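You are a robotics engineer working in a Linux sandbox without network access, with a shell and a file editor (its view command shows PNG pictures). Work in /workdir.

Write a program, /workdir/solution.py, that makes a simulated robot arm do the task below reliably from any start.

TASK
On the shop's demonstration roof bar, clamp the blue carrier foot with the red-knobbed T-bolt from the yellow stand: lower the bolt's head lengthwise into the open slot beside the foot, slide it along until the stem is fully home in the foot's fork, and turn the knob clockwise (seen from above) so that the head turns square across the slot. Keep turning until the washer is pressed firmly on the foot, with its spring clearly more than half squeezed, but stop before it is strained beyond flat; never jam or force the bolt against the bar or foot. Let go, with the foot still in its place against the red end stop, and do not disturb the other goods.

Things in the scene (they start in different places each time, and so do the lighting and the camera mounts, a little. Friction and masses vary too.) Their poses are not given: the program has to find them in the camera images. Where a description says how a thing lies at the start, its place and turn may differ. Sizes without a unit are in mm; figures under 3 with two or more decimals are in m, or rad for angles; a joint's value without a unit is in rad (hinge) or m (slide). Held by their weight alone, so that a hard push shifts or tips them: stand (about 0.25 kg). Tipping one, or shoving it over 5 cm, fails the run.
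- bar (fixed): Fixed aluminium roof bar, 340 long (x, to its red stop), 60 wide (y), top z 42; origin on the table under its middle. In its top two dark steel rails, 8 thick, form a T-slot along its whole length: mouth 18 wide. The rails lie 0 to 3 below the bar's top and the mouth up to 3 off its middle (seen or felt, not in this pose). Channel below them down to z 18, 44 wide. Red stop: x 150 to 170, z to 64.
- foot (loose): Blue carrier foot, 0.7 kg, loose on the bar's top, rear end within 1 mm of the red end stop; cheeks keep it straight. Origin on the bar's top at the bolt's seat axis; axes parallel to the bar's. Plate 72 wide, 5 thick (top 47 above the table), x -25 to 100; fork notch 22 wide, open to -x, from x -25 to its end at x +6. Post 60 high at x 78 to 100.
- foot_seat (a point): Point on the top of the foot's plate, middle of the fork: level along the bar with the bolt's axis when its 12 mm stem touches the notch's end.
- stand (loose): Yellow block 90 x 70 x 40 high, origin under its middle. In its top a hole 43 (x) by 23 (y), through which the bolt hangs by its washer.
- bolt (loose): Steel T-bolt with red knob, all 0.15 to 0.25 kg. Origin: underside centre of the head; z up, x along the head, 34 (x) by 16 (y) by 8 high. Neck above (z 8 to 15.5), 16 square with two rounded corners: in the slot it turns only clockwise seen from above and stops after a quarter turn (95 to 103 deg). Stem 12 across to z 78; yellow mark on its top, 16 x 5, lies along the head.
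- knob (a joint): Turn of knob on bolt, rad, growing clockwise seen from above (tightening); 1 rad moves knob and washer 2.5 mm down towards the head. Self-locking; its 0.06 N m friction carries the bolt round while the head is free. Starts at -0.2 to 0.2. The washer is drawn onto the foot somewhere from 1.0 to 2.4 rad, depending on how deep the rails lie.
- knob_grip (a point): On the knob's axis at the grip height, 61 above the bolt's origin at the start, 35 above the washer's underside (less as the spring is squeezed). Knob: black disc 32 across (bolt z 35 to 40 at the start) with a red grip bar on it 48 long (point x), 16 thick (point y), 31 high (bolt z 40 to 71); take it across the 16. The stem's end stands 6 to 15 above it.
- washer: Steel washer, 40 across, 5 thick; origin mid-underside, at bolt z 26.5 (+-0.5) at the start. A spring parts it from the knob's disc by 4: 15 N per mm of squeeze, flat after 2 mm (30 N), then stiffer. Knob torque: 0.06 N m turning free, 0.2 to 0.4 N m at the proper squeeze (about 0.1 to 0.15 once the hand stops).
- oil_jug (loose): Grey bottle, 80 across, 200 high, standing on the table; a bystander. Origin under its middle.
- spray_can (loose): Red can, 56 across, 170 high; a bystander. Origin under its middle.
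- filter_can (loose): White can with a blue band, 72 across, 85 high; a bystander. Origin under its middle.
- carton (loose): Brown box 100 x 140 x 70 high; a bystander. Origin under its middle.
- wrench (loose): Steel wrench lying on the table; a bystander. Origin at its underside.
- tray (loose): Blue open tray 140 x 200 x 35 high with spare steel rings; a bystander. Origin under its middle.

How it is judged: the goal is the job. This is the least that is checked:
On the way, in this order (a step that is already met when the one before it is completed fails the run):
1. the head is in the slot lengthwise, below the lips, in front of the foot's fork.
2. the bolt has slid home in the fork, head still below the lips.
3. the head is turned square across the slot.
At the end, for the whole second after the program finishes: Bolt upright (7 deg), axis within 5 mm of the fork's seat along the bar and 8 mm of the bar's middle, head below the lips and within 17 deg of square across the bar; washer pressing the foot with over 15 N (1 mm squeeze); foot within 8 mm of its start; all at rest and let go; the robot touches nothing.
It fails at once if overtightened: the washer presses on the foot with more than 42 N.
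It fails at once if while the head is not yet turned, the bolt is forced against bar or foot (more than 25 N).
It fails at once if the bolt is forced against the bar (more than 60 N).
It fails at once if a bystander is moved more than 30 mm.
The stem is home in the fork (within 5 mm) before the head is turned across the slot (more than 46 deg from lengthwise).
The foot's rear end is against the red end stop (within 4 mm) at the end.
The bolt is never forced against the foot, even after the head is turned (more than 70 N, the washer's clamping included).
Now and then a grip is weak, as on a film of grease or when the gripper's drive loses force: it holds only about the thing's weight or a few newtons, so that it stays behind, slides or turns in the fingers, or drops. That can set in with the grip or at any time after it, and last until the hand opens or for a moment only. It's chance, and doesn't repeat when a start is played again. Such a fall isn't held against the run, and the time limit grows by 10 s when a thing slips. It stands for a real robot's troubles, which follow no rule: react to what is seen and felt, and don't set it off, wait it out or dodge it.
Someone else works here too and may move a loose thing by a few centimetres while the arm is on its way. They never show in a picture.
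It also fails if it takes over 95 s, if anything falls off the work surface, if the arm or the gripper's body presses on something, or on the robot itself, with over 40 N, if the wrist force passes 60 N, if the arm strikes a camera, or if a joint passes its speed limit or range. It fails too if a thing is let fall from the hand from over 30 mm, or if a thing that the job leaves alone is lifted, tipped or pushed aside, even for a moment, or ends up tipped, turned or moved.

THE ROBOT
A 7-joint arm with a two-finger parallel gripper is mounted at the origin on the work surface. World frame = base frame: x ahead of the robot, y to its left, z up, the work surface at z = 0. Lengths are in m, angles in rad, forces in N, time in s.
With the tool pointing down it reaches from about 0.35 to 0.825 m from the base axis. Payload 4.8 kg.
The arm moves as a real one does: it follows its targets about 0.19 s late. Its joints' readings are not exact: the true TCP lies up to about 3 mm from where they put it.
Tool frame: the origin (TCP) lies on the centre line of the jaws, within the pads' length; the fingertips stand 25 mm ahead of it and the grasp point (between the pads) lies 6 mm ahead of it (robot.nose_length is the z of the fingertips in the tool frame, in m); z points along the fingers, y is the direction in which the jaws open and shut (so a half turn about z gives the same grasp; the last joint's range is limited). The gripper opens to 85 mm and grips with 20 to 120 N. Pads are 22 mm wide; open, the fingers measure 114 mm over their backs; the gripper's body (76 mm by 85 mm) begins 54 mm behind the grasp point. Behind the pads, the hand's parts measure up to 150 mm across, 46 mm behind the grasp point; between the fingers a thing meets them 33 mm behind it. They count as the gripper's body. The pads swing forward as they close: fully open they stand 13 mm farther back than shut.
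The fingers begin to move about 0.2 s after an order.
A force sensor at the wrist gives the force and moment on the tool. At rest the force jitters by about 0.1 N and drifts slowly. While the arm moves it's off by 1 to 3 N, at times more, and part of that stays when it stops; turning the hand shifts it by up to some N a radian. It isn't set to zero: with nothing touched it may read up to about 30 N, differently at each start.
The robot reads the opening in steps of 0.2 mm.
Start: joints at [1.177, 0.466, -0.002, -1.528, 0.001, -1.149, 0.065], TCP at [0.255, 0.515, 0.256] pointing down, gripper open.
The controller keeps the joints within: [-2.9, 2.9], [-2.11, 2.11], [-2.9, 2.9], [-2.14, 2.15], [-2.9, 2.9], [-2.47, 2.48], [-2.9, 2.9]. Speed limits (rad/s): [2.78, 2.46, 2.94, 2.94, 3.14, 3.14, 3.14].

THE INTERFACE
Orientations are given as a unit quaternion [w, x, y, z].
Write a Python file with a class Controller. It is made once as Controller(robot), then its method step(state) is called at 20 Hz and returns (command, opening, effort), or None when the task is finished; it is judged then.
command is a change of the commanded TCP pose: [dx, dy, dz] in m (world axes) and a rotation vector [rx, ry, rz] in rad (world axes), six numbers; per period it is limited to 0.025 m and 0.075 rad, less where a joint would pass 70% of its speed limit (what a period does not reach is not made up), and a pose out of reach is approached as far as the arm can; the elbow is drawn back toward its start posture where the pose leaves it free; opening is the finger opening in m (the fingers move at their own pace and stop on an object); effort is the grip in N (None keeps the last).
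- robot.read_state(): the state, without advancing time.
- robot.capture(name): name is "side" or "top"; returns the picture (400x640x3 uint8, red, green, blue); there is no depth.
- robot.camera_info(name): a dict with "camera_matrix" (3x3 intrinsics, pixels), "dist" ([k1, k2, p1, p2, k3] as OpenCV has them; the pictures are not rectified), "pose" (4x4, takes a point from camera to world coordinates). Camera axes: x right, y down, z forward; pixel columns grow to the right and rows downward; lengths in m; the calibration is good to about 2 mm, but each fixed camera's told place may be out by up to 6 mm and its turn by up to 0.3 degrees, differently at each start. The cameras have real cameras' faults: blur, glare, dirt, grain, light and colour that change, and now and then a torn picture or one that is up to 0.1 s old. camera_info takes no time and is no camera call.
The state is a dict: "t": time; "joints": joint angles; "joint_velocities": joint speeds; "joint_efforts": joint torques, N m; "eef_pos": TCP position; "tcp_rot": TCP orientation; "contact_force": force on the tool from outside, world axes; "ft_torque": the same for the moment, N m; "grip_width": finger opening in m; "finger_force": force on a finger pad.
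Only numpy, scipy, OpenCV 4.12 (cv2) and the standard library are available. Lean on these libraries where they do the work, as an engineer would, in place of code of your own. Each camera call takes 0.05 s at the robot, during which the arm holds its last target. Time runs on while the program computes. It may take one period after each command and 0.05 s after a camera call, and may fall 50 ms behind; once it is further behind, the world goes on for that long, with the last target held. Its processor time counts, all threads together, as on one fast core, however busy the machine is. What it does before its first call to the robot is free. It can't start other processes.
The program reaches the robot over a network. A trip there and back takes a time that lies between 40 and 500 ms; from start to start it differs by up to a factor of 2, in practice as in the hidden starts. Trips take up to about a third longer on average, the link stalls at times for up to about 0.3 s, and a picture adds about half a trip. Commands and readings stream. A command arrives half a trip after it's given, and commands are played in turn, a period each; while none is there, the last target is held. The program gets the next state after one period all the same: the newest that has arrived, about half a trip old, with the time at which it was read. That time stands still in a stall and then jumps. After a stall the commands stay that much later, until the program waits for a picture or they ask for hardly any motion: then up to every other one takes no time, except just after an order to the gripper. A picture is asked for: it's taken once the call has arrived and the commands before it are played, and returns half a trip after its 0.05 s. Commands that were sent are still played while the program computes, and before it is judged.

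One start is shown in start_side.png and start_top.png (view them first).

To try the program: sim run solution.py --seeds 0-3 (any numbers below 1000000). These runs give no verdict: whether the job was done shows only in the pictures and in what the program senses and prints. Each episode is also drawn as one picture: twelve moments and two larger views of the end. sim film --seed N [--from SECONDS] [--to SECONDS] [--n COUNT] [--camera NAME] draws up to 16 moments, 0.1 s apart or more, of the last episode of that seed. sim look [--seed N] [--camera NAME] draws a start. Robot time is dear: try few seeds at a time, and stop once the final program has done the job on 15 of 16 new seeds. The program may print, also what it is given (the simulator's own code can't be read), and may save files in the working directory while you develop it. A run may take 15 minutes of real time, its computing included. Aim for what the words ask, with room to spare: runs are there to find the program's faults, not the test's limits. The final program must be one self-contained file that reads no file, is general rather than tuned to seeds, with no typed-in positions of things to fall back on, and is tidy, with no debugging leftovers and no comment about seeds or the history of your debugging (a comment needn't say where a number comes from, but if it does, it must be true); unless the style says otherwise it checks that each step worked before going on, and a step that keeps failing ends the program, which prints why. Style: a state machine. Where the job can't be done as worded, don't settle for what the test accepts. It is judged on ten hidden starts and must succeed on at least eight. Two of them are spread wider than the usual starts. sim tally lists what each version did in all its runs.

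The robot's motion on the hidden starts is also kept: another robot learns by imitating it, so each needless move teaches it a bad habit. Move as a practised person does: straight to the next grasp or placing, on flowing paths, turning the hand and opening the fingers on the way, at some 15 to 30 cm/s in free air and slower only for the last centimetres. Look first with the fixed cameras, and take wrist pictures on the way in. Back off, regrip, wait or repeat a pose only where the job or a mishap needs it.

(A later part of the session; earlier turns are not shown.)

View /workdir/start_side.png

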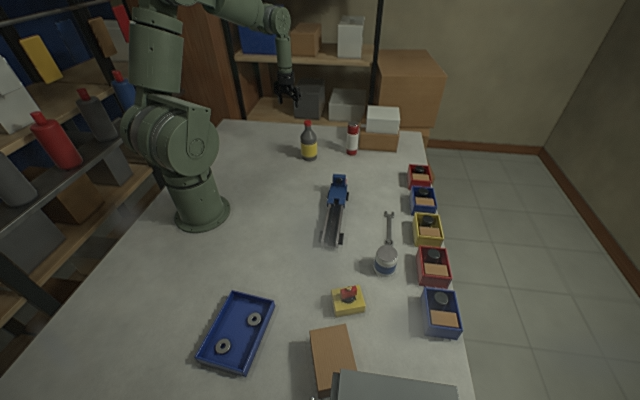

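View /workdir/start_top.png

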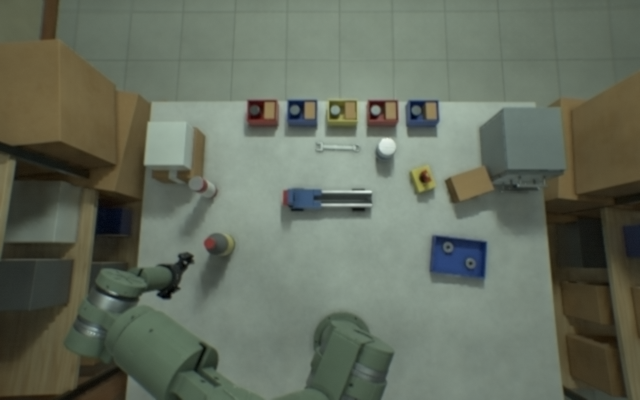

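```bash
cd /workdir; cat > dev/head.py <<'E'
"""Clamps the carrier foot to the roof bar with the T-bolt from the stand.

The side and top cameras find the stand and the bar. The slot's mouth is narrower than they can resolve, so it is
felt: the tilted head is set on one rail, drawn across to the other and stood up between them. The bolt then slides
home, and the knob is turned a fixed angle past the point where its torque shows that the washer has landed.

Units are m, rad, N and s; the shapes of the models are in mm.
"""
from collections import Counter
from functools import lru_cache
from itertools import accumulate

import cv2
import numpy as np
from scipy.interpolate import BSpline
from scipy.spatial.transform import Rotation

cv2.setNumThreads(1)

MM = 1e-3
DT = 0.05
UP = np.array([0.0, 0.0, 1.0])

SEAT = 50 * MM              # along the bar, from its middle to the fork's seat
ENTRY = SEAT - 51 * MM      # where the bolt goes in, its washer clear of the foot
HANG = 13.5 * MM            # height of the head's underside in the stand,
FLOOR = 18 * MM             # on the channel's floor,
LANDED = 20.5 * MM          # and with the washer on the foot and the knob at zero
HOLD = 68.5 * MM            # from the head's underside up to the TCP
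PITCH = 2.5 * MM            # the thread's travel per radian
QUARTER = 1.73              # turn after which the neck stops the head
SQUEEZE = 0.70              # turn from the washer's landing to a spring about three quarters flat

EFFORT = 80
OPEN = 60 * MM
LOOK = 150 * MM             # height of the TCP for a picture of the knob
TILT = 0.2                  # lean of the bolt while it feels for the slot
CREEP = 2.5 * MM
WRIST_LIMIT = 2.78
TRIES = 3


# ---------------------------------------------------------------- geometry

def frame(xyz=(0, 0, 0), yaw=0.0, rot=None):
    """Homogeneous transform from a position and a yaw or a rotation matrix."""
    c, s = np.cos(yaw), np.sin(yaw)
    t = np.eye(4)
    t[:3, :3] = [[c, -s, 0], [s, c, 0], [0, 0, 1]] if rot is None else rot
    t[:3, 3] = xyz
    return t


FLIP = frame(rot=np.diag([1.0, -1.0, -1.0]))


def apply(t, points):
    return np.asarray(points) @ t[:3, :3].T + t[:3, 3]


def twist(a, b):
    """Shift and rotation vector (world axes) that take pose a to pose b."""
    return np.r_[b[:3, 3] - a[:3, 3], Rotation.from_matrix(b[:3, :3] @ a[:3, :3].T).as_rotvec()]


def moved(pose, by):
    return frame(pose[:3, 3] + by[:3], rot=Rotation.from_rotvec(by[3:]).as_matrix() @ pose[:3, :3])


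def tool_frame(state):
    return frame(state["eef_pos"], rot=Rotation.from_quat(state["tcp_rot"], scalar_first=True).as_matrix())


def yaw_of(t):
    return np.arctan2(t[1, 0], t[0, 0])


def wrap(angle):
    return (angle + np.pi) % (2 * np.pi) - np.pi


def ease(u):
    u = np.clip(u, 0, 1)
    return u ** 3 * (10 - 15 * u + 6 * u * u)


def ease_step(i, count):
    """Share of an eased move that falls in the i-th of `count` periods."""
    return ease((i + 1) / count) - ease(i / count)


def deadband(value, width):
    return value - np.clip(value, -width, width)


# ---------------------------------------------------------------- models of the things and of the hand

class Solid:
    """Convex prism between two matching outlines, painted in one material."""

    def __init__(self, material, low, high):
        n = len(low)
        self.material = material
        self.points = np.vstack([low, high]) * MM
        self.faces = [np.arange(n), np.arange(n, 2 * n)]
        self.faces += [np.array([i, (i + 1) % n, n + (i + 1) % n, n + i]) for i in range(n)]
        self.centres = np.array([self.points[f].mean(0) for f in self.faces])
        corner = np.array([self.points[f[:3]] for f in self.faces])
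        normals = np.cross(corner[:, 1] - corner[:, 0], corner[:, 2] - corner[:, 1])
        outward = np.sign((normals * (self.centres - self.points.mean(0))).sum(1))
        self.normals = normals * outward[:, None]


def prism(material, outline, z0, z1):
    return Solid(material, [(x, y, z0) for x, y in outline], [(x, y, z1) for x, y in outline])


def box(material, x0, x1, y0, y1, z0, z1):
    return prism(material, [(x0, y0), (x1, y0), (x1, y1), (x0, y1)], z0, z1)


def disc(material, radius, z0, z1, sides=10):
    a = np.arange(sides) * 2 * np.pi / sides
    return prism(material, radius * 1.02 * np.c_[np.cos(a), np.sin(a)], z0, z1)


STAND = [box("yellow", -45, 45, -35, 35, 0, 40), box("hole", -21.5, 21.5, -11.5, 11.5, 39.9, 40)]
SHANK = [box("steel", -17, 17, -8, 8, 0, 8), box("steel", -8, 8, -8, 8, 8, 15.5), disc("steel", 6, 15.5, 26.5, 6)]
KNOB = [disc("washer", 20, 26.5, 31.5), disc("black", 16, 35, 40), box("knob", -24, 24, -8, 8, 40, 71),
        disc("tip", 6, 71, 78, 6)]
BAR = [box("black", 96, 144, -44, 44, 0, 12), box("black", -144, -96, -44, 44, 0, 12),
       box("alu", -170, 170, -30, 30, 12, 42), box("red", 150, 170, -28, 28, 42, 64),
       box("blue", 25, 150, -36, 36, 37, 47), box("alu", 0, 25, -30, 30, 41.9, 42),
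       box("rail", -170, 25, -22, 22, 41.9, 42), box("rail", 25, 56, -11, 11, 42, 47),
       box("post", 128, 150, -25, 25, 47, 102)]
PALM = [box("hand", -17, 17, -28, 28, -103, -61), disc("hand", 35.2, -150.3, -103, 14),
        disc("wrist", 28.7, -195, -150.3, 14)]


def link(a, b, thick, wide, side):
    """Finger link from a to b (y and z in the tool frame)."""
    along = (b - a) / np.linalg.norm(b - a) * thick / 2
    across = np.array([-along[1], along[0]])
    outline = [a - along / 2 - across, b + along / 2 - across, b + along / 2 + across, a - along / 2 + across]
    return Solid("hand", *[[(x, side * y, z) for y, z in outline] for x in (-wide / 2, wide / 2)])


@lru_cache
def finger(width, side):
    y = width / MM / 2 - 5.7
    z = np.sqrt(57.5 ** 2 - y ** 2)
    turn = np.arctan2(z, y) - 0.98
    root, pivot = np.array([30.6, -82.7]), np.array([13.2, -76.7])
    knuckle = root + 31.2 * np.array([np.cos(turn), np.sin(turn)])
    inner = pivot + (y, z)
    outer = inner + (18, -7)
    return [link(inner + (-3.2, 10), inner + (-3.2, 39.6), 8.7, 17.7, side),
            link(outer, inner + (2, 10), 7.6, 15.5, side), link(pivot, inner, 8.3, 27.5, side),
            link(knuckle, outer, 9.6, 23, side), link(root, knuckle, 9, 11.6, side)]


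def placed(t, solids):
    return [(t, s) for s in solids]


def bar_model(x):
    return placed(frame((x[0], x[1], 0), x[2]), BAR)


def stand_model(x):
    """The stand at x[:3] (place and yaw), with the knob at x[3:] relative to it."""
    stand = frame((x[0], x[1], 0), x[2])
    return placed(stand, STAND) + placed(stand @ frame((x[3], x[4], HANG), x[5]), KNOB)


def rest_height(along):
    """Height of a bolt let go in the slot: on the floor, or with its washer on the foot."""
    return np.interp(along, [SEAT - 45 * MM, SEAT - 25 * MM], [FLOOR, LANDED])


def slot_model(bar, knob):
    """The bolt standing in the slot, at x in the bar's frame."""
    return lambda x: placed(bar, BAR) + placed(bar @ frame((x[0], x[1], rest_height(x[0])), -knob), KNOB)


def hand_model(camera, tool, width, held=None):
    """The hand, shifted by x[:2] from where the arm reports it; a bolt it holds has slid down by x[2]."""
    near = 1 if (camera.pose[:3, 3] - tool[:3, 3]) @ tool[:3, 1] > 0 else -1

    def model(x):
        t = frame((x[0], x[1], 0)) @ tool @ frame((0, 0, -3 * MM))
        bolt = [] if held is None else placed(t @ frame((0, 0, x[2])) @ held, SHANK + KNOB)
        return placed(t, finger(width, -near)) + bolt + placed(t, finger(width, near) + PALM)
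    return model


# ---------------------------------------------------------------- vision

class Camera:
    def __init__(self, info, blur):
        self.k = np.array(info["camera_matrix"], float)
        self.dist = np.array(info["dist"], float)
        self.pose = np.array(info["pose"], float)
        self.blur = blur

    def project(self, points):
        p = (points - self.pose[:3, 3]) @ self.pose[:3, :3]
        xy = p[..., :2] / p[..., 2:]
        r2 = (xy ** 2).sum(-1, keepdims=True)
        k1, k2, _, _, k3 = self.dist
        return xy * (1 + r2 * (k1 + r2 * (k2 + r2 * k3))) * self.k[[0, 1], [0, 1]] + self.k[:2, 2]

    def lift(self, pixel, z):
        """The world point at height z that is seen at a pixel."""
        ray = self.pose[:3, :3] @ np.r_[cv2.undistortPoints(np.float64([[pixel]]), self.k, self.dist).ravel(), 1]
        return self.pose[:3, 3] + ray * (z - self.pose[2, 3]) / ray[2]


class Fit:
    """Fits a model's parameters x to a picture by drawing it and comparing; the faces' colours are free.

    `steps` are the parameters' scales, `shade` is how much brightness counts beside hue, and `backdrop` is a
    picture of the scene without the model. `misfit` is the error that is left, as a share of the contrast.
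    """
    FINE = 6
    MARGIN = 7

    def __init__(self, camera, image, model, guess, steps, shade=1.0, backdrop=None):
        self.camera, self.model, self.shade = camera, model, shade
        self.x = np.array(guess, float)
        uv = np.vstack([camera.project(apply(t, s.points)) for t, s in model(self.x)])
        self.low = np.clip(np.floor(uv.min(0)).astype(int) - self.MARGIN, 0, np.array(image.shape[1::-1]) - 8)
        high = np.maximum(np.ceil(uv.max(0)).astype(int) + self.MARGIN + 1, self.low + 8)
        window = np.s_[self.low[1]:high[1], self.low[0]:high[0]]
        self.image = image[window].astype(np.float32)
        self.backdrop = np.ones_like(self.image) if backdrop is None else backdrop[window].astype(np.float32) + 1
        self.solve(np.array(steps, float))

    def draw(self, x, canvas, paint):
        eye, label = self.camera.pose[:3, 3], 1
        for t, solid in self.model(x):
            uv = self.camera.project(apply(t, solid.points)) - self.low
            uv = np.round(((uv + 0.5) * self.FINE - 0.5) * 16).astype(np.int32)
            facing = (((eye - t[:3, 3]) @ t[:3, :3] - solid.centres) * solid.normals).sum(1) > 0
            for i in np.flatnonzero(facing):
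                cv2.fillConvexPoly(canvas, uv[solid.faces[i]], paint(label + i), cv2.LINE_8, 4)
            label += len(solid.faces)
        return canvas

    def soften(self, picture):
        return cv2.GaussianBlur(picture, (0, 0), self.camera.blur)

    def render(self, x):
        h, w = self.image.shape[:2]
        canvas = self.draw(x, np.zeros((h * self.FINE, w * self.FINE, 4), np.uint8), self.palette.__getitem__)
        rgba = self.soften(cv2.resize(canvas, (w, h), interpolation=cv2.INTER_AREA).astype(np.float32))
        return rgba[..., :3] + (1 - rgba[..., 3:] / 255) * self.background

    def recolour(self):
        """Finds the background and the faces' colours that best explain the picture at the present pose."""
        h, w = self.image.shape[:2]
        names = [None] + [s.material for _, s in self.model(self.x) for _ in s.faces]
        labels = self.draw(self.x, np.zeros((h * self.FINE, w * self.FINE), np.uint8), int)
        cell = (np.arange(h * self.FINE) // self.FINE * w)[:, None] + np.arange(w * self.FINE) // self.FINE
        cover = np.bincount((cell * len(names) + labels).ravel(), minlength=h * w * len(names)).reshape(h, w, -1)
        seen = 1 + np.flatnonzero(cover[..., 1:].any((0, 1)))
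        cover = self.soften(cover[..., np.r_[0, seen]].astype(np.float32) / self.FINE ** 2).reshape(h, w, -1)
        bare = cover[..., :1]
        self.near = cv2.dilate((bare < 0.9).astype(np.uint8), np.ones((3, 3))) > 0

        outside = cv2.erode((bare > 0.9).astype(np.float32), np.ones((3, 3)))[..., None]
        known = np.dstack([self.image, self.backdrop]) * outside
        known = (cv2.GaussianBlur(known, (0, 0), 1.5) + 1e-3 * cv2.GaussianBlur(known, (0, 0), 5)
                 + 1e-6 * known.mean((0, 1)))
        self.background = self.backdrop * known[..., :3] / (known[..., 3:] + 1e-12)

        materials = sorted({names[i] for i in seen})
        member = np.array([[names[i] == m for m in materials] for i in seen], np.float32)
        a = cover[self.near][:, 1:]
        a = np.hstack([a, a @ member])
        ridge = np.r_[[300 if names[i] == "hand" else 0.5 for i in seen], np.full(len(materials), 1e-3)]
        c = np.linalg.solve(a.T @ a + np.diag(ridge), a.T @ (self.image - bare * self.background)[self.near])
        colours = np.full((len(names), 4), 255.0)
        colours[seen, :3] = c[:len(seen)] + member @ c[len(seen):]
        self.palette = np.clip(colours, 0, 255).tolist()

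    def compare(self, a, b, tone):
        """Difference of two pictures, with shadows counting less than colour."""
        d = (a - b)[self.near]
        return d - (1 - self.shade) * tone * (d * tone).sum(1, keepdims=True)

    def solve(self, steps):
        for _ in range(10):
            self.recolour()
            drawn = self.render(self.x)
            tone = (drawn + self.image)[self.near] + 1
            tone /= np.linalg.norm(tone, axis=1, keepdims=True)
            error = self.compare(self.image, drawn, tone)
            size = np.linalg.norm(error, axis=1)
            scale = 1.5 * np.median(size) + 1
            weight = np.repeat(1 / np.hypot(1, size / (2 * scale)), 3) / scale ** 2
            slope = np.stack([self.compare(self.render(self.x + d), self.render(self.x - d), tone).ravel() / 2
                              for d in np.diag(steps)], 1)
            normal = slope.T @ (slope * weight[:, None]) + 1e-3 * np.eye(len(steps))
            move = np.linalg.solve(normal, slope.T @ (weight * error.ravel()))
            self.x += np.clip(1.3 * move, -3, 3) * steps
            if np.abs(move).max() < 0.04:
                break
        seen = self.image[self.near]
        self.misfit = np.sqrt(((seen - drawn[self.near]) ** 2).mean() / seen.var(0).mean())


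class Plan:
    """Colour maps of a picture, sampled at world points."""

    def __init__(self, camera, image):
        self.camera = camera
        log = np.log(cv2.GaussianBlur(image.astype(np.float32), (0, 0), 1.0) + 8)
        grid = np.stack(np.meshgrid(np.arange(0.1, 0.85, 0.008), np.arange(-0.75, 0.75, 0.008), [0.0]), -1)[:, :, 0]
        self.grid = grid[np.abs(np.linalg.norm(grid, axis=-1) - 0.58) < 0.26]
        r, g, b = np.moveaxis(log - np.median(self.sample(log, self.grid), 0), -1, 0)
        self.maps = {"red": r - np.maximum(g, b), "yellow": np.minimum(r, g) - b - np.maximum(r - g, 0),
                     "blue": b - r, "dark": -(r + g + b) / 3}

    def sample(self, picture, points):
        uv = np.rint(self.camera.project(points)).astype(int)
        return picture[uv[..., 1].clip(0, picture.shape[0] - 1), uv[..., 0].clip(0, picture.shape[1] - 1)]

    def mean(self, colour, poses, points):
        """Mean of a colour over a thing's points, for each of its poses (x, y, yaw)."""
        p = np.array(points) * MM
        c, s = np.cos(poses[:, 2:]), np.sin(poses[:, 2:])
        world = np.stack([poses[:, :1] + c * p[:, 0] - s * p[:, 1], poses[:, 1:2] + s * p[:, 0] + c * p[:, 1],
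                          np.broadcast_to(p[:, 2], (len(poses), len(p)))], -1)
        return self.sample(self.maps[colour], world).clip(-0.6, 0.6).mean(1)


def patch(xs, ys, z):
    return [(x, y, z) for x in xs for y in ys]


def ring(radius, z):
    return [(radius * np.cos(a), radius * np.sin(a), z) for a in np.arange(8) * np.pi / 4]


def around(pose, reach, step, degrees):
    shift = np.arange(-reach, reach + step / 2, step)
    return pose + np.stack(np.meshgrid(shift, shift, np.radians(degrees)), -1).reshape(-1, 3)


def spot_stand(plans, near=None):
    """Rough pose of the stand in the first plan: a yellow block with red above its middle."""
    poses = plans[0].grid
    if near is not None:
        poses = poses[np.linalg.norm(poses[:, :2] - near[:2], axis=1) < 0.1]
    total = 0
    for p in plans:
        yellow = p.mean("yellow", poses, ring(30, 40)) - p.mean("yellow", poses, ring(90, 20))
        red = p.mean("red", poses, patch((-6, 6), (-6, 6), 75))
        total = total + np.sqrt(yellow.clip(0) * (red + 0.05).clip(0))
    p, middle = plans[0], poses[total.argmax()] + 30 * MM * UP

    low = np.rint(p.camera.project(middle)).astype(int).clip(32) - 32
    colour = np.maximum(p.maps["yellow"], p.maps["red"])[low[1]:low[1] + 64, low[0]:low[0] + 64]
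    mask = np.clip(colour / np.percentile(colour, 93) - 0.45, -0.3, 0.3).astype(np.float32)
    found = []
    for yaw in np.radians(np.arange(-90, 90, 7.5)):
        shape = np.zeros(mask.shape, np.float32)
        for t, solid in stand_model([middle[0], middle[1], yaw, 0, 0, 0]):
            corners = np.rint(16 * (p.camera.project(apply(t, solid.points)) - low)).astype(np.int32)
            cv2.fillConvexPoly(shape, cv2.convexHull(corners), 1, cv2.LINE_8, 4)
        _, score, _, shift = cv2.minMaxLoc(cv2.matchTemplate(mask, shape[7:-7, 7:-7], cv2.TM_CCORR))
        found.append((score, yaw, shift))
    _, yaw, shift = max(found)
    return np.r_[p.camera.lift(p.camera.project(middle) + shift - 7, middle[2])[:2], yaw]


def find_stand(plans, image, near=None):
    """Fit of the stand and knob in the first plan's picture, or None if they are not both seen."""
    guess = np.r_[spot_stand(plans, near), 0, 0, 0 if near is None else near[5]]
    fit = Fit(plans[0].camera, image, stand_model, guess, [MM, MM, 0.03, MM, MM, 0.06], shade=0.2)
    red = plans[0].mean("red", fit.x[None, :3], patch((-14, 0, 14), (0,), 72))[0]
    return fit if red > 0.25 and fit.misfit < 0.7 and np.abs(fit.x[3:5]).max() < 10 * MM else None


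def spot_bar(plans):
    """Rough pose of the bar in each plan: a blue plate that a narrow dark strip runs out of."""
    def score(p, poses):
        plate = p.mean("blue", poses, patch((-25, 0, 25), (-26, 0, 26), 47))
        beside = p.mean("blue", poses, patch((-25, 0, 25), (-52, 52), 47) + patch((-78,), (-20, 0, 20), 42))
        fork = p.mean("blue", poses, patch((-52, -42), (-24, 24), 47))
        strip = range(-230, -50, 30)
        rails = p.mean("dark", poses, patch(strip, (-14, 0, 14), 42)) - p.mean("dark", poses, patch(strip, (-28, 28), 42))
        return np.sqrt((plate - beside + 0.3 * fork).clip(0) * rails.clip(0))

    grid = plans[0].grid
    blue = sum(p.mean("blue", grid, ring(20, 47)) - p.mean("blue", grid, ring(75, 47)) for p in plans)
    poses = []
    for _ in range(5):
        centre = grid[blue.argmax()]
        blue[np.linalg.norm(grid - centre, axis=1) < 0.06] = -np.inf
        poses.append(around(centre, 0.008, 0.008, np.arange(0, 360, 4)))
    poses = np.vstack(poses)
    poses = around(poses[sum(score(p, poses) for p in plans).argmax()], 0.02, 0.004, np.arange(-6, 7, 1.5))
    plates = [poses[score(p, poses).argmax()] for p in plans]
    return [q - 85 * MM * np.array([np.cos(q[2]), np.sin(q[2]), 0]) for q in plates]


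def find_bar(plans, images):
    """Pose of the bar as the first camera places it, or None if the two cameras disagree."""
    first, second = (Fit(p.camera, image, bar_model, guess, [MM, MM, 0.008]).x
                     for p, image, guess in zip(plans, images, spot_bar(plans)))
    turn = wrap(second[2] - first[2])
    if np.linalg.norm(second[:2] - first[:2]) > 35 * MM or abs(turn) > 0.08:
        return None
    return frame((first[0], first[1], 0), first[2] + turn / 2)


def find_in_slot(plan, image, bar, knob):
    """Place, in the bar's frame, of a bolt that stands in the slot, or None if there is none."""
    along = np.arange(ENTRY - 40 * MM, SEAT + 5 * MM, 2 * MM)
    poses = bar[:3, 3] + np.outer(along, bar[:3, 0]) + yaw_of(bar) * UP
    red = plan.mean("red", poses, patch((-20, -10, 10, 20), (-3, 3), 89) + patch((-24,), (-3, 3), 68))
    if red.max() < 0.25:
        return None
    guess = [along[red > red.max() - 0.05].mean(), 0]
    x = Fit(plan.camera, image, slot_model(bar, knob), guess, [MM, MM]).x
    return x if abs(x[1]) < 7 * MM else None


E
cat > dev/body.py <<'E'
# ---------------------------------------------------------------- motion and touch

class Servo:
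    """Turns target poses into commands, and takes up the joints' friction whenever one has to reverse.

    A reversing joint sticks until its drive has wound up against the friction, which at creeping speed leaves the
    tool millimetres off its path. The command is offset by that wind-up. In free air the drives' own integrators take
    the offset over; in contact they stand still, and it is kept.
    """
    AXES = np.array([[0, 0, 1], [0, 1, 0], [0, 0, 1], [0, -1, 0], [0, 0, 1], [0, -1, 0], [0, 0, 1.0]])
    LINKS = np.array([[0, 0, 0], [0, 0.1096, 0.4634], [0, 0, 0], [0, -0.0832, 0.4012], [0, 0, 0],
                      [0, -0.0638, 0.3406], [0, 0, 0]])
    WEIGHTS = np.array([[0, 0, 0], [0, 0, 104.3], [0, -8.94, 0], [-1.55, 0, 28.9], [0, -1.37, 0], [0, 0, 3.86],
                        [0, 0, 0]])
    FRICTION = np.array([21.2, 32.7, 13.8, 22.4, 7.55, 5.7, 0.7])
    STIFFNESS = np.array([4700, 8000, 4000, 3850, 1560, 1400, 250])
    ELBOW_PULL = np.array([0, 0.5, 0.5, 0.5, 0.5, 0.5, 0])
    TAKEOVER = 0.18

    def __init__(self, state):
        self.home = np.array(state["joints"])
        self.target = self.command = tool_frame(state)
        self.way, self.owed, self.quiet, self.rate = np.zeros((4, 7))
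        self.sent = [np.zeros(7)] * 3
        self.touching = False

    def statics(self, joints):
        """Jacobian at the TCP, and the torques that carry the arm's weight."""
        turns = Rotation.from_rotvec(self.AXES * joints[:, None]).as_matrix()
        rots = np.array(list(accumulate(turns, np.matmul)))
        axes, links, weights = (np.einsum("nij,nj->ni", rots, v) for v in (self.AXES, self.LINKS, self.WEIGHTS))
        reach, weights = (np.cumsum(v[::-1], 0)[::-1] for v in (links, weights))
        return np.vstack([np.cross(axes, reach).T, axes.T]), (np.cross(UP, axes) * weights).sum(1)

    def follow(self, target, state, load, touching, reversing):
        joints, speed = np.array(state["joints"]), np.array(state["joint_velocities"])
        jac, weight = self.statics(joints)
        inverse = np.linalg.pinv(jac)

        # Which way each joint leans on its friction: as felt, unless a reversal is still on its way to the arm.
        felt = np.clip((state["joint_efforts"] - weight + jac.T @ load) / self.FRICTION, -1, 1)
        felt = np.where(np.abs(speed) > 0.005, np.sign(speed), felt)
        self.way = np.where((self.quiet > 0.6) & (np.abs(felt - self.way) > 0.35), felt, self.way)

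        elbow = (np.eye(7) - inverse @ jac) @ (self.ELBOW_PULL * (self.home - joints))
        asked = inverse @ twist(self.target, target) / DT + elbow
        self.rate += 0.27 * (asked - self.rate)
        asked += 0.1 * (self.rate - asked)
        change = np.where(reversing & (np.abs(asked) > 0.001), np.sign(asked) - self.way, 0)
        self.quiet = np.where(np.abs(change) > 0.2, 0, self.quiet + DT)
        self.way += change

        if touching != self.touching:
            self.owed += (1 if touching else -1) * self.TAKEOVER * sum(self.sent)
            if not touching:
                self.owed[self.owed * self.sent[-1] < 0] = 0
        self.touching = touching
        self.owed += change - (0 if touching else self.TAKEOVER * self.sent[-1])
        self.owed = np.clip(self.owed, self.way - 1, self.way + 1)
        self.sent = self.sent[1:] + [self.owed.copy()]

        command = twist(self.command, moved(target, jac @ (0.8 * self.owed * self.FRICTION / self.STIFFNESS)))
        command /= max(1, np.linalg.norm(command[:3]) / 0.024, np.linalg.norm(command[3:]) / 0.074)
        self.target, self.command = target, moved(self.command, command)
        return command


class Clamp:
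    """Tells from the knob's torque at which angle of the hand the washer lands on the foot.

    The torque is fitted as the sensor's drift with the hand's yaw, a step where the head stops, the side force
    on a knob held off centre, and a ramp from the landing on; every landing angle is weighed by how well it fits.
    """
    LANDINGS = np.arange(2.0, 5.0, 0.02)
    NOISE = 0.012
    EXPECTED = np.array([0, 0, 0, 0.06, 0, 0, 0.34])
    SPREAD = np.array([5, 0.5, 0.5, 0.015, 0.002, 0.002, 0.09])

    def __init__(self, foreseen):
        self.foreseen = self.landing = foreseen
        self.slope, self.seen = self.EXPECTED[-1], False
        self.rows = []

    def add(self, angle, yaw, torque, force, flipped):
        """Takes one reading, in the tool's axes, of the turning hand."""
        if abs(angle - QUARTER + 0.08) < 0.3:
            return
        stopped = angle > QUARTER
        self.rows.append([angle, torque - PITCH * force[2] * stopped, 1, np.cos(yaw), np.sin(yaw), stopped,
                          force[1] * (not flipped), force[1] * flipped])
        if angle > self.LANDINGS[0]:
            self.estimate(np.array(self.rows, float))

    def estimate(self, rows):
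        angle, torque, terms = rows[:, 0], rows[:, 1], rows[:, 2:]
        ramps = (angle - self.LANDINGS[:, None]).clip(0)
        terms = np.dstack([np.broadcast_to(terms, (len(ramps), *terms.shape)), ramps]) / self.NOISE
        misfit = torque / self.NOISE - terms @ self.EXPECTED
        pull = (terms * misfit[..., None]).sum(1)
        normal = terms.transpose(0, 2, 1) @ terms + np.diag(self.SPREAD ** -2)
        correction = np.linalg.solve(normal, pull[..., None])[..., 0]
        cost = (misfit ** 2).sum(1) - (pull * correction).sum(1)
        cost += 8 * np.log1p(((self.LANDINGS - self.foreseen) / 0.3) ** 2 / 8)
        weight = np.exp((cost.min() - cost) / 2)
        self.landing = np.average(self.LANDINGS, weights=weight)
        self.slope = max(self.EXPECTED[-1] + np.average(correction[:, -1], weights=weight), 0.05)
        self.seen = cost[self.LANDINGS >= angle[-1]].min(initial=np.inf) - cost.min() > 25

    def torque(self, angle):
        return 0.06 + self.slope * (angle - self.landing)

    def goal(self, seated):
        """Angle at which to stop. A head that was not pulled up to the lips creeps there and flattens the ramp."""
        turn = max(SQUEEZE, 0.175 / self.slope)
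        if not seated:
            turn = max(turn, min(self.foreseen + SQUEEZE - self.landing, 0.26 / self.slope))
        return self.landing + turn


# ---------------------------------------------------------------- the job

class Setback(Exception):
    """A step did not work; `remedy` is the state that puts it right, or None if there is none."""

    def __init__(self, reason, remedy):
        super().__init__(reason)
        self.remedy = remedy


class Controller:
    """State machine. A state is a generator that sets the target once a period and returns the next state.

    survey > approach > aim > grasp > carry > check > touch_rail > find_wall > sink > lower > slide > tighten > leave,
    with regrip where the wrist runs out of turn. After a setback: search, retake, withdraw, back_off, turn_back.
    """
    CARRYING = ("carry", "check", "touch_rail", "find_wall", "sink", "lower", "slide", "withdraw", "back_off")

    def __init__(self, robot):
        self.robot = robot
        self.side = Camera(robot.camera_info("side"), 0.5)
        self.top = Camera(robot.camera_info("top"), 1.1)
        self.state = self.servo = None
        self.track, self.wrenches = [], []
        self.setbacks = Counter()
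        self.opening = 85 * MM
        self.shift = np.zeros(3)    # where the side camera sees the hand, less where the arm reports it
        self.bias = np.zeros(3)     # the target less the reported place, at rest, in the bar's axes
        self.aside = 0.0            # where across the bar the head's low edge is set down
        self.feeling = False        # the force sensor is zeroed and the bolt may be in contact
        self.locked = False         # the hand holds a bolt that the slot holds too
        self.enter("survey")

    def enter(self, name):
        self.name, self.periods = name, 0
        self.action = getattr(self, name)()

    def step(self, state):
        if self.feeling and state["t"] <= self.state["t"]:
            return np.zeros(6), self.opening, EFFORT
        self.sense(state)
        if self.servo is None:
            self.servo, self.target, self.zero = Servo(state), self.tool, self.wrenches[-1]
        self.reversing = True
        if not self.advance():
            return None
        force, moment = self.wrench[:3], self.wrench[3:]
        load = np.r_[force, moment - np.cross(0.15 * self.tool[:3, 2], force)]
        touching = self.locked or self.feeling and np.linalg.norm(force) > 1.2
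        return self.servo.follow(self.target, self.state, load, touching, self.reversing), self.opening, EFFORT

    def advance(self):
        """Runs the machine for one period; False once it has ended."""
        while True:
            try:
                self.periods += 1
                if self.name in self.CARRYING and self.state["grip_width"] < 13 * MM:
                    raise Setback("the knob has slipped out of the fingers", "search")
                if self.periods * DT > 15:
                    raise Setback("it does not come to an end", None)
                next(self.action)
                return True
            except StopIteration as done:
                following = done.value
            except Setback as setback:
                self.setbacks[self.name] += 1
                following = setback.remedy if self.setbacks[self.name] <= TRIES else None
                print(f"{self.name}: {setback}; " + (f"going on with {following}" if following else "giving up"))
            if following is None:
                return False
            self.enter(following)

    # Senses

    def sense(self, state):
        self.state, self.tool = state, tool_frame(state)
        self.track = self.track[-2:] + [self.tool[:3, 3]]
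        self.wrenches = self.wrenches[-5:] + [np.r_[state["contact_force"], state["ft_torque"]]]

    def start_feeling(self):
        self.zero, self.feeling = np.mean(self.wrenches, 0), True

    @property
    def wrench(self):
        return self.wrenches[-1] - self.zero

    @property
    def force(self):
        """Contact force in the bar's axes."""
        return self.wrench[:3] @ self.bar[:3, :3]

    @property
    def bar(self):
        """The bar's pose in the arm's own readings."""
        return frame(-self.shift) @ self.bar_seen

    @property
    def gripping(self):
        return 13 * MM < self.state["grip_width"] < 17.5 * MM and self.state["finger_force"] > EFFORT / 3

    def bolt_at(self, tool):
        """Place of the head's underside, in the bar's frame, for a pose of the tool."""
        return (np.linalg.inv(self.bar) @ tool @ self.held)[:3, 3]

    def look(self):
        """Lets the arm come to rest and returns a picture from the side camera."""
        for i in range(20):
            if i > 5 and np.linalg.norm(self.tool[:3, 3] - self.track[0]) < 0.8 * MM:
                break
            yield
        image = self.robot.capture("side")
        self.sense(self.robot.read_state())
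        return image

    def find_hand(self, image, held=None, slid=()):
        model = hand_model(self.side, self.tool, self.state["grip_width"], held)
        guess = [*self.shift[:2], *slid]
        return Fit(self.side, image, model, guess, [MM] * len(guess), backdrop=self.backdrop)

    # Moves

    def wait(self, seconds):
        for _ in range(round(seconds / DT)):
            self.reversing = not self.locked
            yield

    def glide(self, goal, via=(), speed=0.28, turn=None, turning=(0, 1)):
        """Smooth move along a spline; the hand turns, by `turn` about the vertical, over the share `turning` of it."""
        self.feeling = False
        start = self.target
        points = np.array([start[:3, 3], *via, goal[:3, 3]])
        degree = min(3, len(points) - 1)
        knots = np.r_[[0] * degree, np.linspace(0, 1, len(points) - degree + 1), [1] * degree]
        path = BSpline(knots, points, degree)(np.linspace(0, 1, 200))
        arc = np.r_[0, np.cumsum(np.linalg.norm(np.diff(path, axis=0), axis=1) + 1e-9)]
        spin = wrap(yaw_of(goal) - yaw_of(start)) if turn is None else turn
        lean = Rotation.from_matrix((start.T @ frame(yaw=-spin) @ goal)[:3, :3]).as_rotvec()
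        ramp = min(0.7, np.sqrt(arc[-1] / 0.3) + 0.1)
        seconds = max(arc[-1] / speed + ramp, 2 * ramp, 1.1 * np.hypot(spin, np.linalg.norm(lean)) / np.ptp(turning))
        t = (np.arange(np.ceil(seconds / DT)) + 0.5) * DT
        done = np.cumsum(ease(t / ramp) * ease(t[::-1] / ramp))
        for i, s in enumerate(done / done[-1] * arc[-1]):
            share = ease(((i + 1) / len(t) - turning[0]) / np.ptp(turning))
            rot = (frame(yaw=spin * share) @ start)[:3, :3] @ Rotation.from_rotvec(lean * share).as_matrix()
            self.target = frame([np.interp(s, arc, axis) for axis in path.T], rot=rot)
            yield

    def nudge(self, shift, turn=(0, 0, 0), pivot=(0, 0, 0)):
        """Moves the target by a shift and a turn, both in the bar's axes, about a point of the bolt."""
        centre = apply(self.target @ self.held, pivot)
        axes = self.bar[:3, :3]
        rot = Rotation.from_rotvec(axes @ turn).as_matrix()
        self.target = frame(centre - rot @ centre + axes @ shift, rot=rot) @ self.target

    def inch(self, shift, periods):
        for i in range(periods):
            self.nudge(np.multiply(shift, ease_step(i, periods)))
            yield

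    def close(self, remedy):
        self.opening = 0.0
        for _ in range(40):
            yield from self.wait(DT)
            if self.gripping and self.state["finger_force"] > 0.8 * EFFORT:
                return
        raise Setback("the fingers have no firm hold on the knob", remedy)

    def pick(self, goal, turn, rest):
        """Comes down on the knob of a bolt whose head rests at a known height, and grips it."""
        yield from self.glide(goal, [goal[:3, 3] + 50 * MM * UP], 0.12, turn, (0, 0.7))
        yield from self.wait(0.1)
        yield from self.close("search")
        along = (goal[:3, 3] - self.tool[:3, 3]) @ self.tool[:3, 0]
        self.held = frame((along, 0, self.tool[2, 3] - rest)) @ FLIP @ frame(yaw=self.knob)

    def grip_yaw(self, place, yaw, wrist):
        """Of the yaws half a turn apart, the one that brings the last joint nearest to `wrist`, and the turn to it."""
        here, now = self.tool[:3, 3], yaw_of(self.tool)
        joint = self.state["joints"][6] + wrap(np.arctan2(place[1], place[0]) - np.arctan2(here[1], here[0]))
        turn = yaw - now + np.pi * np.round((joint - wrist - yaw + now) / np.pi)
        return now + turn, turn - wrap(yaw_of(self.target) - now)

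    def stand_pose(self, height):
        """Tool pose over the knob in the stand, and the turn to it; it leaves the wrist wound back at the bar."""
        place = apply(frame((*self.stand[:2], 0), self.stand[2]), (*self.stand[3:5], height)) - self.shift
        yaw, turn = self.grip_yaw(place, self.stand[2] - self.knob, -0.7)
        return frame(place, yaw) @ FLIP, turn

    def entry_pose(self, height):
        """Tool pose that holds the head's low edge over the slot, the bolt leaning towards the arm's base."""
        lean = frame(rot=Rotation.from_rotvec([-self.sign * TILT, 0, 0]).as_matrix())
        edge = self.bar @ frame((ENTRY, self.sign * self.aside, height)) @ lean
        return edge @ frame((0, -self.sign * 8 * MM, 0)) @ np.linalg.inv(self.held)

    def give_way(self):
        """Speed across the bar that takes the neck off a wall it rubs."""
        push = self.force[1]
        return 0.15 * MM * deadband(push, 1) + 1.0 * MM * np.sign(deadband(push, 1.5))

    # States: fetching the bolt

    def survey(self):
        images = [self.robot.capture("side"), self.robot.capture("top")]
        plans = [Plan(self.side, images[0]), Plan(self.top, images[1])]
        stand, self.bar_seen = find_stand(plans, images[0]), find_bar(plans, images)
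        yield
        if stand is None or self.bar_seen is None:
            raise Setback(f"the {'bolt in its stand' if stand is None else 'bar'} is not seen", "survey")
        self.backdrop, self.stand, self.knob = images[0], stand.x, -stand.x[5]
        self.sign = -np.sign(self.bar_seen[:3, 1] @ self.bar_seen[:3, 3])
        return "approach"

    def approach(self):
        """Flies to just short of the knob, on the side where the hand does not hide it from the camera."""
        goal, turn = self.stand_pose(LOOK)
        away = (goal[:3, 3] - self.side.pose[:3, 3]) * (1, 1, 0)
        goal = frame(30 * MM * away / np.linalg.norm(away)) @ goal
        start, way = self.target[:3, 3], (goal[:3, 3] - self.target[:3, 3]) * (1, 1, 0)
        self.opening = OPEN
        yield from self.glide(goal, [start + 0.4 * way, start + 0.92 * way], turn=turn, turning=(0, 0.9))
        return "aim"

    def aim(self):
        """Sees hand and knob in one picture, which cancels the errors of camera and arm and shows a moved stand."""
        image = yield from self.look()
        hand, stand = self.find_hand(image), find_stand([Plan(self.side, image)], image, self.stand)
        if stand is None or np.linalg.norm(hand.x) > 25 * MM:
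            raise Setback("hand and knob are not both seen", "aim")
        self.shift, self.stand = np.r_[hand.x, 0], stand.x
        self.knob = np.clip((self.knob - stand.x[5]) / 2, -0.2, 0.2)
        return "grasp"

    def grasp(self):
        yield from self.pick(*self.stand_pose(HANG + HOLD), HANG)
        return "carry"

    def carry(self):
        goal = self.entry_pose(66 * MM)
        via = [self.target[:3, 3] + rise * UP for rise in (0.03, 0.06, 0.11)] + [goal[:3, 3] + 0.06 * UP]
        yield from self.glide(goal, via, turning=(0.2, 0.95))
        return "check"

    def check(self):
        """Sees the hand beside the bar, and whether the bolt has slid in the fingers."""
        image = yield from self.look()
        hand = self.find_hand(image, self.held, [0])
        if abs(hand.x[2]) > 3 * MM or hand.misfit > 0.5:
            others = [self.find_hand(image, self.held, [slid * MM]) for slid in (10, 20)]
            hand = min([hand, *others], key=lambda fit: fit.misfit)
        if np.linalg.norm(hand.x[:2] - self.shift[:2]) > 12 * MM:
            raise Setback("the hand is not seen where it should be", "check")
        self.shift = (self.shift + 2 * np.r_[hand.x[:2], 0]) / 3
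        self.doubt = 0.0
        if hand.x[2] > 3 * MM:
            print(f"check: the bolt has slid {hand.x[2] / MM:.0f} mm in the fingers")
            self.held, self.doubt = frame((0, 0, hand.x[2])) @ self.held, 4 * MM
        return "touch_rail"

    # States: into the slot and the fork

    def touch_rail(self):
        """Dips the head's low edge into the mouth until its underside meets the nearer rail."""
        start, periods = self.target, 20
        way = twist(start, self.entry_pose(42.5 * MM + self.doubt))
        for i in range(1, periods + 1):
            share = ease(i / periods)
            self.target = frame(-CREEP * DT * (i - periods * share) * UP) @ moved(start, way * share)
            yield
        self.start_feeling()
        leads = []
        while self.force[2] < 1.5 or not leads:
            if self.bolt_at(self.tool)[2] < 36 * MM - self.doubt:
                raise Setback("no rail is felt", "withdraw")
            self.nudge((0, 0, -CREEP * DT))
            leads.append(self.bolt_at(self.target) - self.bolt_at(self.tool))
            yield
        if len(leads) > 15:
            self.bias = np.mean(leads[-10:], 0) + 0.33 * CREEP * UP
        self.touch = self.bolt_at(self.tool)
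        self.nudge(0.4 * CREEP * UP)
        return "find_wall"

    def find_wall(self):
        """Draws the head across the mouth until its low edge presses on the other rail."""
        while (push := -self.sign * self.force[1]) - 0.5 * max(self.force[2], 0) < 6:
            if abs(self.bolt_at(self.tool)[1] - self.touch[1]) > 18 * MM:
                raise Setback("the slot's wall is not felt", "withdraw")
            speed = np.clip(5 - 0.7 * push, 2, 5) * MM
            rise = 0.06 * MM * max(self.force[2] - 3, 0) - 0.6 * np.tan(TILT) * speed * (push < 2)
            self.nudge(DT * np.array([0, self.sign * speed, rise]))
            yield
        return "sink"

    def sink(self):
        """Lets the head down along that wall until its other edge is inside the mouth too."""
        depth = self.bolt_at(self.tool)[2] - 3.5 * MM
        while self.bolt_at(self.tool)[2] > depth:
            if self.periods * DT > 5:
                raise Setback("the head does not go in", "withdraw")
            _, side, up = self.force
            speed = 4 * MM * np.clip(1 - (up - 0.6 * abs(side) - 1) / 3, -0.3, 1)
            across = 0.2 * MM * (side + 4 * self.sign) - self.sign * np.tan(TILT) * speed
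            self.nudge(DT * np.array([0, across, -speed]))
            yield
        self.middle = self.bolt_at(self.tool)[1] + self.force[1] / 8000 - self.sign * 0.5 * MM

        # The head has `play` between the washer meeting the foot and its own top meeting the lips.
        rail = self.touch[2] + (self.sign * (self.touch[1] - self.middle) + 9 * MM) * np.tan(TILT) - 0.85 * MM
        self.lips = rail - 16 * MM
        self.play = np.clip(self.lips - LANDED - PITCH * self.knob, 2 * MM, 6 * MM)
        self.level = self.lips - np.clip(0.42 * self.play, 1.0 * MM, 1.7 * MM)
        return "lower"

    def lower(self):
        """Stands the bolt up and lowers it until the head is below the lips."""
        periods, speed, i = 30, 4 * MM, 0
        back = self.middle + self.bias[1] - self.bolt_at(self.target)[1]
        while (left := self.bolt_at(self.target)[2] - self.bias[2] - self.level) > 0.05 * MM or i < periods + 10:
            if self.force[2] - 0.6 * abs(self.force[1]) > 12:
                raise Setback("the head is caught on a rail", "withdraw")
            speed = min(speed + MM, (6 if i < periods else 15) * MM, 2 * MM + 3 * left, max(left, 0) / DT)
            across = back * ease_step(i, 10) - self.sign * 0.8 * MM * ease_step(i - 24, 16)
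            across += DT * (self.give_way() if i >= periods else 0.15 * MM * deadband(self.force[1], 1))
            self.nudge((0, across, -speed * DT), (self.sign * TILT * ease_step(i, periods), 0, 0), 7 * MM * UP)
            i += 1
            yield
        return "slide"

    def slide(self):
        """Slides the bolt into the fork: gently while the washer comes onto the foot, and again before the seat."""
        speed = 0
        while self.force[0] > -4 - 0.7 * abs(self.force[1]):
            along = self.bolt_at(self.target)[0]
            if self.bolt_at(self.tool)[0] > SEAT + 11 * MM or not self.gripping:
                raise Setback("the bolt gives way in the fingers", "search")
            gain, top = (1.5, 12) if along < SEAT - 36 * MM else (4, 45)
            speed = min(speed + gain * MM, top * MM, 5 * MM + 3 * max(SEAT - 4 * MM - along, 0))
            self.nudge(DT * np.array([speed, self.give_way(), 0]))
            yield
        here = self.bolt_at(self.tool)
        if here[0] < SEAT - 9 * MM:
            raise Setback("the bolt is stopped short of the seat", "back_off")
        self.home = here[0] - 0.7 * MM
        self.nudge((self.home + self.bias[0] - self.bolt_at(self.target)[0], 0, 0))
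        if here[2] > self.lips - 0.3 * MM:
            yield from self.inch((0, 0, self.level - here[2]), 8)
        self.start_turn()
        return "tighten"

    # States: clamping

    def start_turn(self):
        self.clamp = Clamp(QUARTER + self.play / PITCH)
        self.turned, self.flipped, self.seated = 0.0, False, False

    def turn_behind(self):
        """How far the hand lags the turn it was told to make."""
        return wrap(yaw_of(self.tool) - yaw_of(self.target))

    def tighten(self):
        """Turns the knob until the spring is squeezed.

        The stopped neck wedges in the mouth, so the hand holds its height until the thread has drawn the head up to
        the lips, and only then goes down with the knob.
        """
        self.feeling = self.locked = True
        speed, start, before = 0.0, self.turned, self.turned
        while True:
            if not self.gripping:
                raise Setback("the grip on the knob gives way", "regrip")
            angle, pull = self.turned - self.turn_behind(), -self.force[2]
            moment = self.wrench[3:] @ self.bar[:3, :3]
            side = np.array([-moment[1], moment[0]]) / 0.215
            if 0.2 < angle < 1.3 and pull > 6 + 0.5 * np.linalg.norm(side):
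                raise Setback("the head does not turn under the lips", "turn_back")
            if angle > max(before + 0.008, start + 0.1):
                axes = self.tool[:3, :3]
                self.clamp.add(angle, yaw_of(self.tool), -self.wrench[3:] @ axes[:, 2], self.wrench[:3] @ axes, self.flipped)
            before = angle
            self.seated |= angle > QUARTER and pull > 9
            if angle > self.clamp.LANDINGS[-1] and not self.clamp.seen:
                raise Setback("the washer does not come down on the foot", None)

            left = self.clamp.goal(self.seated) - self.turned
            room = WRIST_LIMIT - self.state["joints"][6] - self.turn_behind()
            if self.clamp.seen and (left < 0.01 or room < 0.01 and left < 0.1):
                return "leave"
            if room < 0.01:
                return "regrip"
            brake = max(min(left, room), 0)
            speed = min(speed + DT, 0.75, np.sqrt(3 * brake), brake / DT)

            drawn = np.clip(((self.turned - QUARTER) * PITCH - (self.lips - self.level) - 1.2 * MM) / MM, 0, 1)
            wanted = 16 if self.turned < self.clamp.landing else 3
            down = PITCH * speed * max(drawn + np.clip((pull - wanted) / 15, -0.3, 0.5), 0)
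            shift = 0.25 * MM * deadband(side, 1.5) + (0.8 * max(self.home - MM - self.bolt_at(self.tool)[0], 0), 0)
            self.nudge(DT * np.r_[shift, -down], (0, 0, -speed * DT))
            self.reversing = brake > 0.2
            self.turned += speed * DT
            yield

    def release(self, opening):
        self.opening = opening
        for _ in range(30):
            yield from self.wait(DT)
            if self.state["grip_width"] > 20 * MM and self.state["finger_force"] < 1:
                self.feeling = self.locked = False
                return
        raise Setback("the fingers do not open", None)

    def regrip(self):
        """Takes the knob afresh, half a turn back if the wrist has the room."""
        yield from self.wait(0.1)
        yield from self.release(70 * MM)
        if self.state["joints"][6] - np.pi > -WRIST_LIMIT and self.turned > QUARTER + 0.2:
            self.held = frame(yaw=np.pi) @ self.held
            self.flipped = not self.flipped
            yield from self.glide(self.target @ frame(yaw=np.pi), turn=np.pi)
        yield from self.close("regrip")
        return "tighten"

    def leave(self):
        yield from self.wait(0.1)
        yield from self.release(40 * MM)
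        yield from self.glide(frame(70 * MM * UP) @ self.target)
        print(f"Clamped {(self.home - SEAT) / MM:+.1f} mm from where the seat was seen. The washer landed after "
              f"{self.clamp.landing:.2f} rad (foreseen {self.clamp.foreseen:.2f}); the turn ended after "
              f"{self.turned:.2f} rad at {self.clamp.torque(self.turned):.2f} N m.")
        return None

    # States: after a setback

    def search(self):
        """Lets go, rises clear and looks for the bolt in the slot and in the stand."""
        yield from self.release(OPEN)
        place = np.r_[self.target[:2, 3], max(self.target[2, 3], LOOK + 10 * MM)]
        yield from self.glide(frame(place, yaw_of(self.target)) @ FLIP, turning=(0.3, 1))
        image = yield from self.look()
        plan = Plan(self.side, image)
        self.found = find_in_slot(plan, image, self.bar_seen, self.knob)
        if self.found is not None:
            return "retake"
        stand = find_stand([plan], image, self.stand)
        if stand is None:
            raise Setback("the bolt stands neither in the slot nor in the stand", "search")
        self.stand = stand.x
        return "grasp" if np.linalg.norm(place[:2] - stand.x[:2]) < 0.1 else "approach"

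    def retake(self):
        """Grips the bolt where it stands in the slot and lifts it until its washer clears the foot."""
        rest = rest_height(self.found[0])
        rest += PITCH * self.knob * (rest - FLOOR) / (LANDED - FLOOR)
        place = apply(self.bar, (*self.found, rest + HOLD))
        yaw, turn = self.grip_yaw(place, yaw_of(self.bar) - self.knob, -1.3)
        yield from self.pick(frame(place, yaw) @ FLIP, turn, rest)
        self.level = LANDED + PITCH * self.knob + 1.5 * MM
        self.lips, self.play = self.level + 1.5 * MM, 4 * MM
        self.feeling = True
        yield from self.inch((0, 0, self.level - rest), 12)
        return "slide"

    def withdraw(self):
        """Lifts the head out, to try again a little nearer to the first rail."""
        self.aside = -6 * MM if self.aside == 0 else 0.0
        yield from self.glide(self.entry_pose(66 * MM), [self.target[:3, 3] + 25 * MM * UP], 0.06, turning=(0.5, 1))
        return "check"

    def back_off(self):
        """The washer has met the foot's edge: goes back and a little higher."""
        back = self.bolt_at(self.tool)[0] - 4 * MM - self.bolt_at(self.target)[0]
        self.nudge((back / 2, 0, 0))
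        yield from self.inch((back / 2, 0, 1.2 * MM), 10)
        yield from self.wait(0.4)
        self.level += 1.2 * MM
        self.lips = max(self.lips, self.level + MM)
        return "slide"

    def turn_back(self):
        """The head is too high to turn: undoes the turn and goes a little lower."""
        for i in range(20):
            self.nudge((0, 0, 0), (0, 0, self.turned * ease_step(i, 20)))
            yield
        yield from self.inch((0, 0, -1.2 * MM), 10)
        self.level -= 1.2 * MM
        self.lips -= 1.2 * MM
        self.start_turn()
        return "tighten"
E
python3 - <<'E'
s=open('dev/mysim.py').read()
s=s.replace("src=open('dev/vis.py').read()+open('dev/ctl.py').read()","""import os
src=open('dev/head.py').read()+open('dev/body.py').read()
for r in filter(None,os.environ.get('R','').split(';')):
    a,b=r.split('=>');assert a in src,a;src=src.replace(a,b)
if not os.environ.get('V'):src=src.replace('print(f"Clamped','(f"Clamped').replace('print(f"{self.name}','(f"{self.name}')""")
s=s.replace("c.bar=frame((U(.48,.69),U(0,.21),0),U(1.2,1.85));","c.doubt=0;c.bar_seen=frame((U(.48,.69),U(0,.21),0),U(1.2,1.85));")
s=s.replace("T=c.entry_pose(.056)","T=c.entry_pose(.066);wedge=U(7,14);hz=None;sq=0;Tq=0;wh=U(-.5,.5)*1e-3;mur=U(.004,.010);zl=zr-.016")
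s=s.replace("true=frame((U(-1,1)*1e-3,0,U(-.4,.4)*1e-3))","true=frame((U(-1,1)*1e-3,0,U(-.4,.4)*1e-3+float(os.environ.get('SLID',0))*1e-3))")
a=s.index("        hz=b[2]+.0025*(k-k0)");b=s.index("        else:\n            N[2]+=K[2]*max(0,.018")
s=s[:a]+"""        wz=b[2]+.0265+wh-.0025*k0
        if head>=stop:
            if hz is None:hz=b[2];res['gap']=(zl-hz)*1e3
            kz=hz-.0025*(k-k0)
            if grip and not was:dz=b[2]-kz
            Pl=30e3*(b[2]-dz-kz)*grip
            if GREASE:dz+=(Pl-np.clip(Pl,-3,3))/30e3;Pl=np.clip(Pl,-3,3)
            sq=max(0,.047-(kz+.0265+wh-.0025*k0));Nw=15e3*sq;N[2]-=Pl
            if dturn>1e-6:Tq=.06+.0025*(Pl+Nw)+mur*Nw
            Mz=Tq;hz=min(zl,hz+dt*1.9e-3*np.clip((Pl+Nw)/(wedge*max(Tq,.06)/.085),-2,2)**3)
"""+s[b:]
s=s.replace("bprev=b;F=","was=grip;bprev=b;F=").replace("hist=[];queue","dz=0;was=True;GREASE=os.environ.get('GREASE');hist=[];queue")
s=s.replace("c.servo.command=T.copy();c.tare();c.opening=0;c.name='touch_rail';c.width=.0148","c.servo.command=T.copy();c.zero=c.wrenches[-1];c.opening=0;c.name='touch_rail';c.check=lambda:first()")
s=s.replace("m=(c.history[-1]-c.zero)[3:]","m=c.wrench[3:]")
s=s.replace("sq=(.0025*k-(.0055-d))*1e3,fw=Fw_max,grips=getattr(c,'grips',0)","sq=(.0025*k-(.0055-d+wh))*1e3,fw=Fw_max,grips=int(getattr(c,'flipped',0)),sb=sum(c.setbacks.values())")
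s=s.replace("res['zmax']=max(res['zmax'],b[2]*1e3);","res['zmax']=max(res['zmax'],(b[2]-zl)*1e3);").replace("zmax=0,","zmax=-9,").replace("wz*1e3-26.5)","wz*1e3-47)")
s=s.replace("r['zmax']>23 or r['zmin']<20.5","r['sb'] or r['zmin']<0").replace("abs(r['sq']-1.55)","abs(r['sq']-1.75)")
s=s.replace("print(os.environ.get('P'),","print(os.environ.get('R'),'\\n  sb',sum(r['sb'] for r in R),'gap',np.percentile([r.get('gap',0) for r in R],[0,50,100]).round(1),")
s=s.replace("'z',round(min(r['zmin'] for r in R),1),round(max(r['zmax'] for r in R),1)","'z',np.percentile([r['zmin'] for r in R],[0,10]).round(1),np.percentile([r['zmax'] for r in R],[90,100]).round(1)")
s=s.replace("if out is None or tag in STOP or tag=='leave' and not grip","if out is None or tag in STOP+['search'] or tag=='leave' and not grip")
open('dev/mysim.py','w').write(s)
E
sed -i 's/ - 0.85 \* MM$/ - RAILBIAS/' dev/body.py; sed -i 's/RAILBIAS/0.85 * MM/' dev/body.py
export OMP_NUM_THREADS=1; time V=1 R='np.tan(TILT) - 0.85 * MM=>np.tan(TILT)' python3 dev/mysim.py 0-11 none
```

```text
0 {'peak': 13.8, 'zmax': -0.3, 'zmin': 1.8, 'peak2': 28.6, 'peakat': 'find_wall', 'peak2at': 'leave', 'gap': 1.2, 't': 21.7, 'end': 'leave', 'x': 3.8, 'sq': 1.7, 'fw': 24.9, 'grips': 0.0, 'sb': 0.0}
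1 {'peak': 14.5, 'zmax': -0.0, 'zmin': 1.7, 'peak2': 35.7, 'peakat': 'lower', 'gap': 0.4, 'peak2at': 'tighten', 't': 19.6, 'end': 'leave', 'x': 1.0, 'sq': 1.7, 'fw': 26.0, 'grips': 0.0, 'sb': 0.0}
2 {'peak': 14.4, 'zmax': -1.5, 'zmin': 3.3, 'peak2': 33.0, 'peakat': 'sink', 'peak2at': 'leave', 'gap': 1.6, 't': 20.7, 'end': 'leave', 'x': 3.8, 'sq': 1.7, 'fw': 25.9, 'grips': 0.0, 'sb': 0.0}
3 {'peak': 14.3, 'zmax': -1.1, 'zmin': 2.8, 'peak2': 38.6, 'peakat': 'sink', 'peak2at': 'leave', 'gap': 1.7, 't': 20.0, 'end': 'leave', 'x': 2.8, 'sq': 1.7, 'fw': 25.4, 'grips': 0.0, 'sb': 0.0}
4 {'peak': 12.4, 'zmax': 1.0, 'zmin': 1.8, 'peak2': 31.9, 'peakat': 'sink', 'peak2at': 'tighten', 'gap': -1.0, 't': 19.6, 'end': 'leave', 'x': 4.2, 'sq': 1.8, 'fw': 26.3, 'grips': 0.0, 'sb': 0.0}
5 {'peak': 11.2, 'zmax': -1.0, 'zmin': 2.6, 'peak2': 33.0, 'peakat': 'find_wall', 'peak2at': 'regrip', 'gap': 1.3, 't': 25.2, 'end': 'leave', 'x': 0.3, 'sq': 1.7, 'fw': 25.8, 'grips': 1.0, 'sb': 0.0}
6 {'peak': 11.0, 'zmax': -0.2, 'zmin': 1.7, 'peak2': 41.2, 'peakat': 'lower', 'gap': 0.4, 'peak2at': 'leave', 't': 19.8, 'end': 'leave', 'x': 4.4, 'sq': 1.7, 'fw': 26.2, 'grips': 0.0, 'sb': 0.0}
7 {'peak': 15.3, 'zmax': 0.7, 'zmin': 3.7, 'peak2': 29.1, 'peakat': 'slide', 'peak2at': 'regrip', 'gap': 1.4, 't': 27.1, 'end': 'leave', 'x': 0.5, 'sq': 1.7, 'fw': 25.7, 'grips': 1.0, 'sb': 0.0}
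8 {'peak': 11.7, 'zmax': -1.5, 'zmin': 2.2, 'peak2': 35.7, 'peakat': 'lower', 'gap': 1.3, 'peak2at': 'tighten', 't': 24.9, 'end': 'leave', 'x': 1.1, 'sq': 1.8, 'fw': 26.4, 'grips': 1.0, 'sb': 0.0}
9 {'peak': 9.7, 'zmax': 0.9, 'zmin': 1.4, 'peak2': 29.2, 'peakat': 'lower', 'gap': 0.8, 'peak2at': 'leave', 't': 20.9, 'end': 'leave', 'x': 2.5, 'sq': 1.7, 'fw': 25.8, 'grips': 0.0, 'sb': 0.0}
10 {'peak': 10.3, 'zmax': -1.0, 'zmin': 2.0, 'peak2': 19.7, 'peakat': 'sink', 'peak2at': 'tighten', 'gap': 2.5, 't': 21.0, 'end': 'leave', 'x': 1.9, 'sq': 1.6, 'fw': 24.2, 'grips': 0.0, 'sb': 0.0}
11 {'peak': 14.7, 'zmax': -0.6, 'zmin': 2.5, 'peak2': 39.5, 'peakat': 'find_wall', 'peak2at': 'regrip', 'gap': 1.3, 't': 25.9, 'end': 'leave', 'x': 0.5, 'sq': 1.7, 'fw': 25.5, 'grips': 1.0, 'sb': 0.0}
peak [ 9.68 10.38 13.1  14.65 15.35]
peak2 [19.7  28.65 32.98 39.42 41.19]
zmax [-1.52 -1.42 -0.43  0.86  1.03]
zmin [1.39 1.69 2.08 3.24 3.69]
t [19.55 19.57 20.95 25.79 27.1 ]
x [0.28 0.51 2.2  4.13 4.4 ]
sq [1.61 1.66 1.72 1.75 1.76]
fw [24.17 24.92 25.8  26.25 26.35]
grips [0. 0. 0. 1. 1.]

real	0m10.965s
user	0m30.662s
sys	0m0.384s
```

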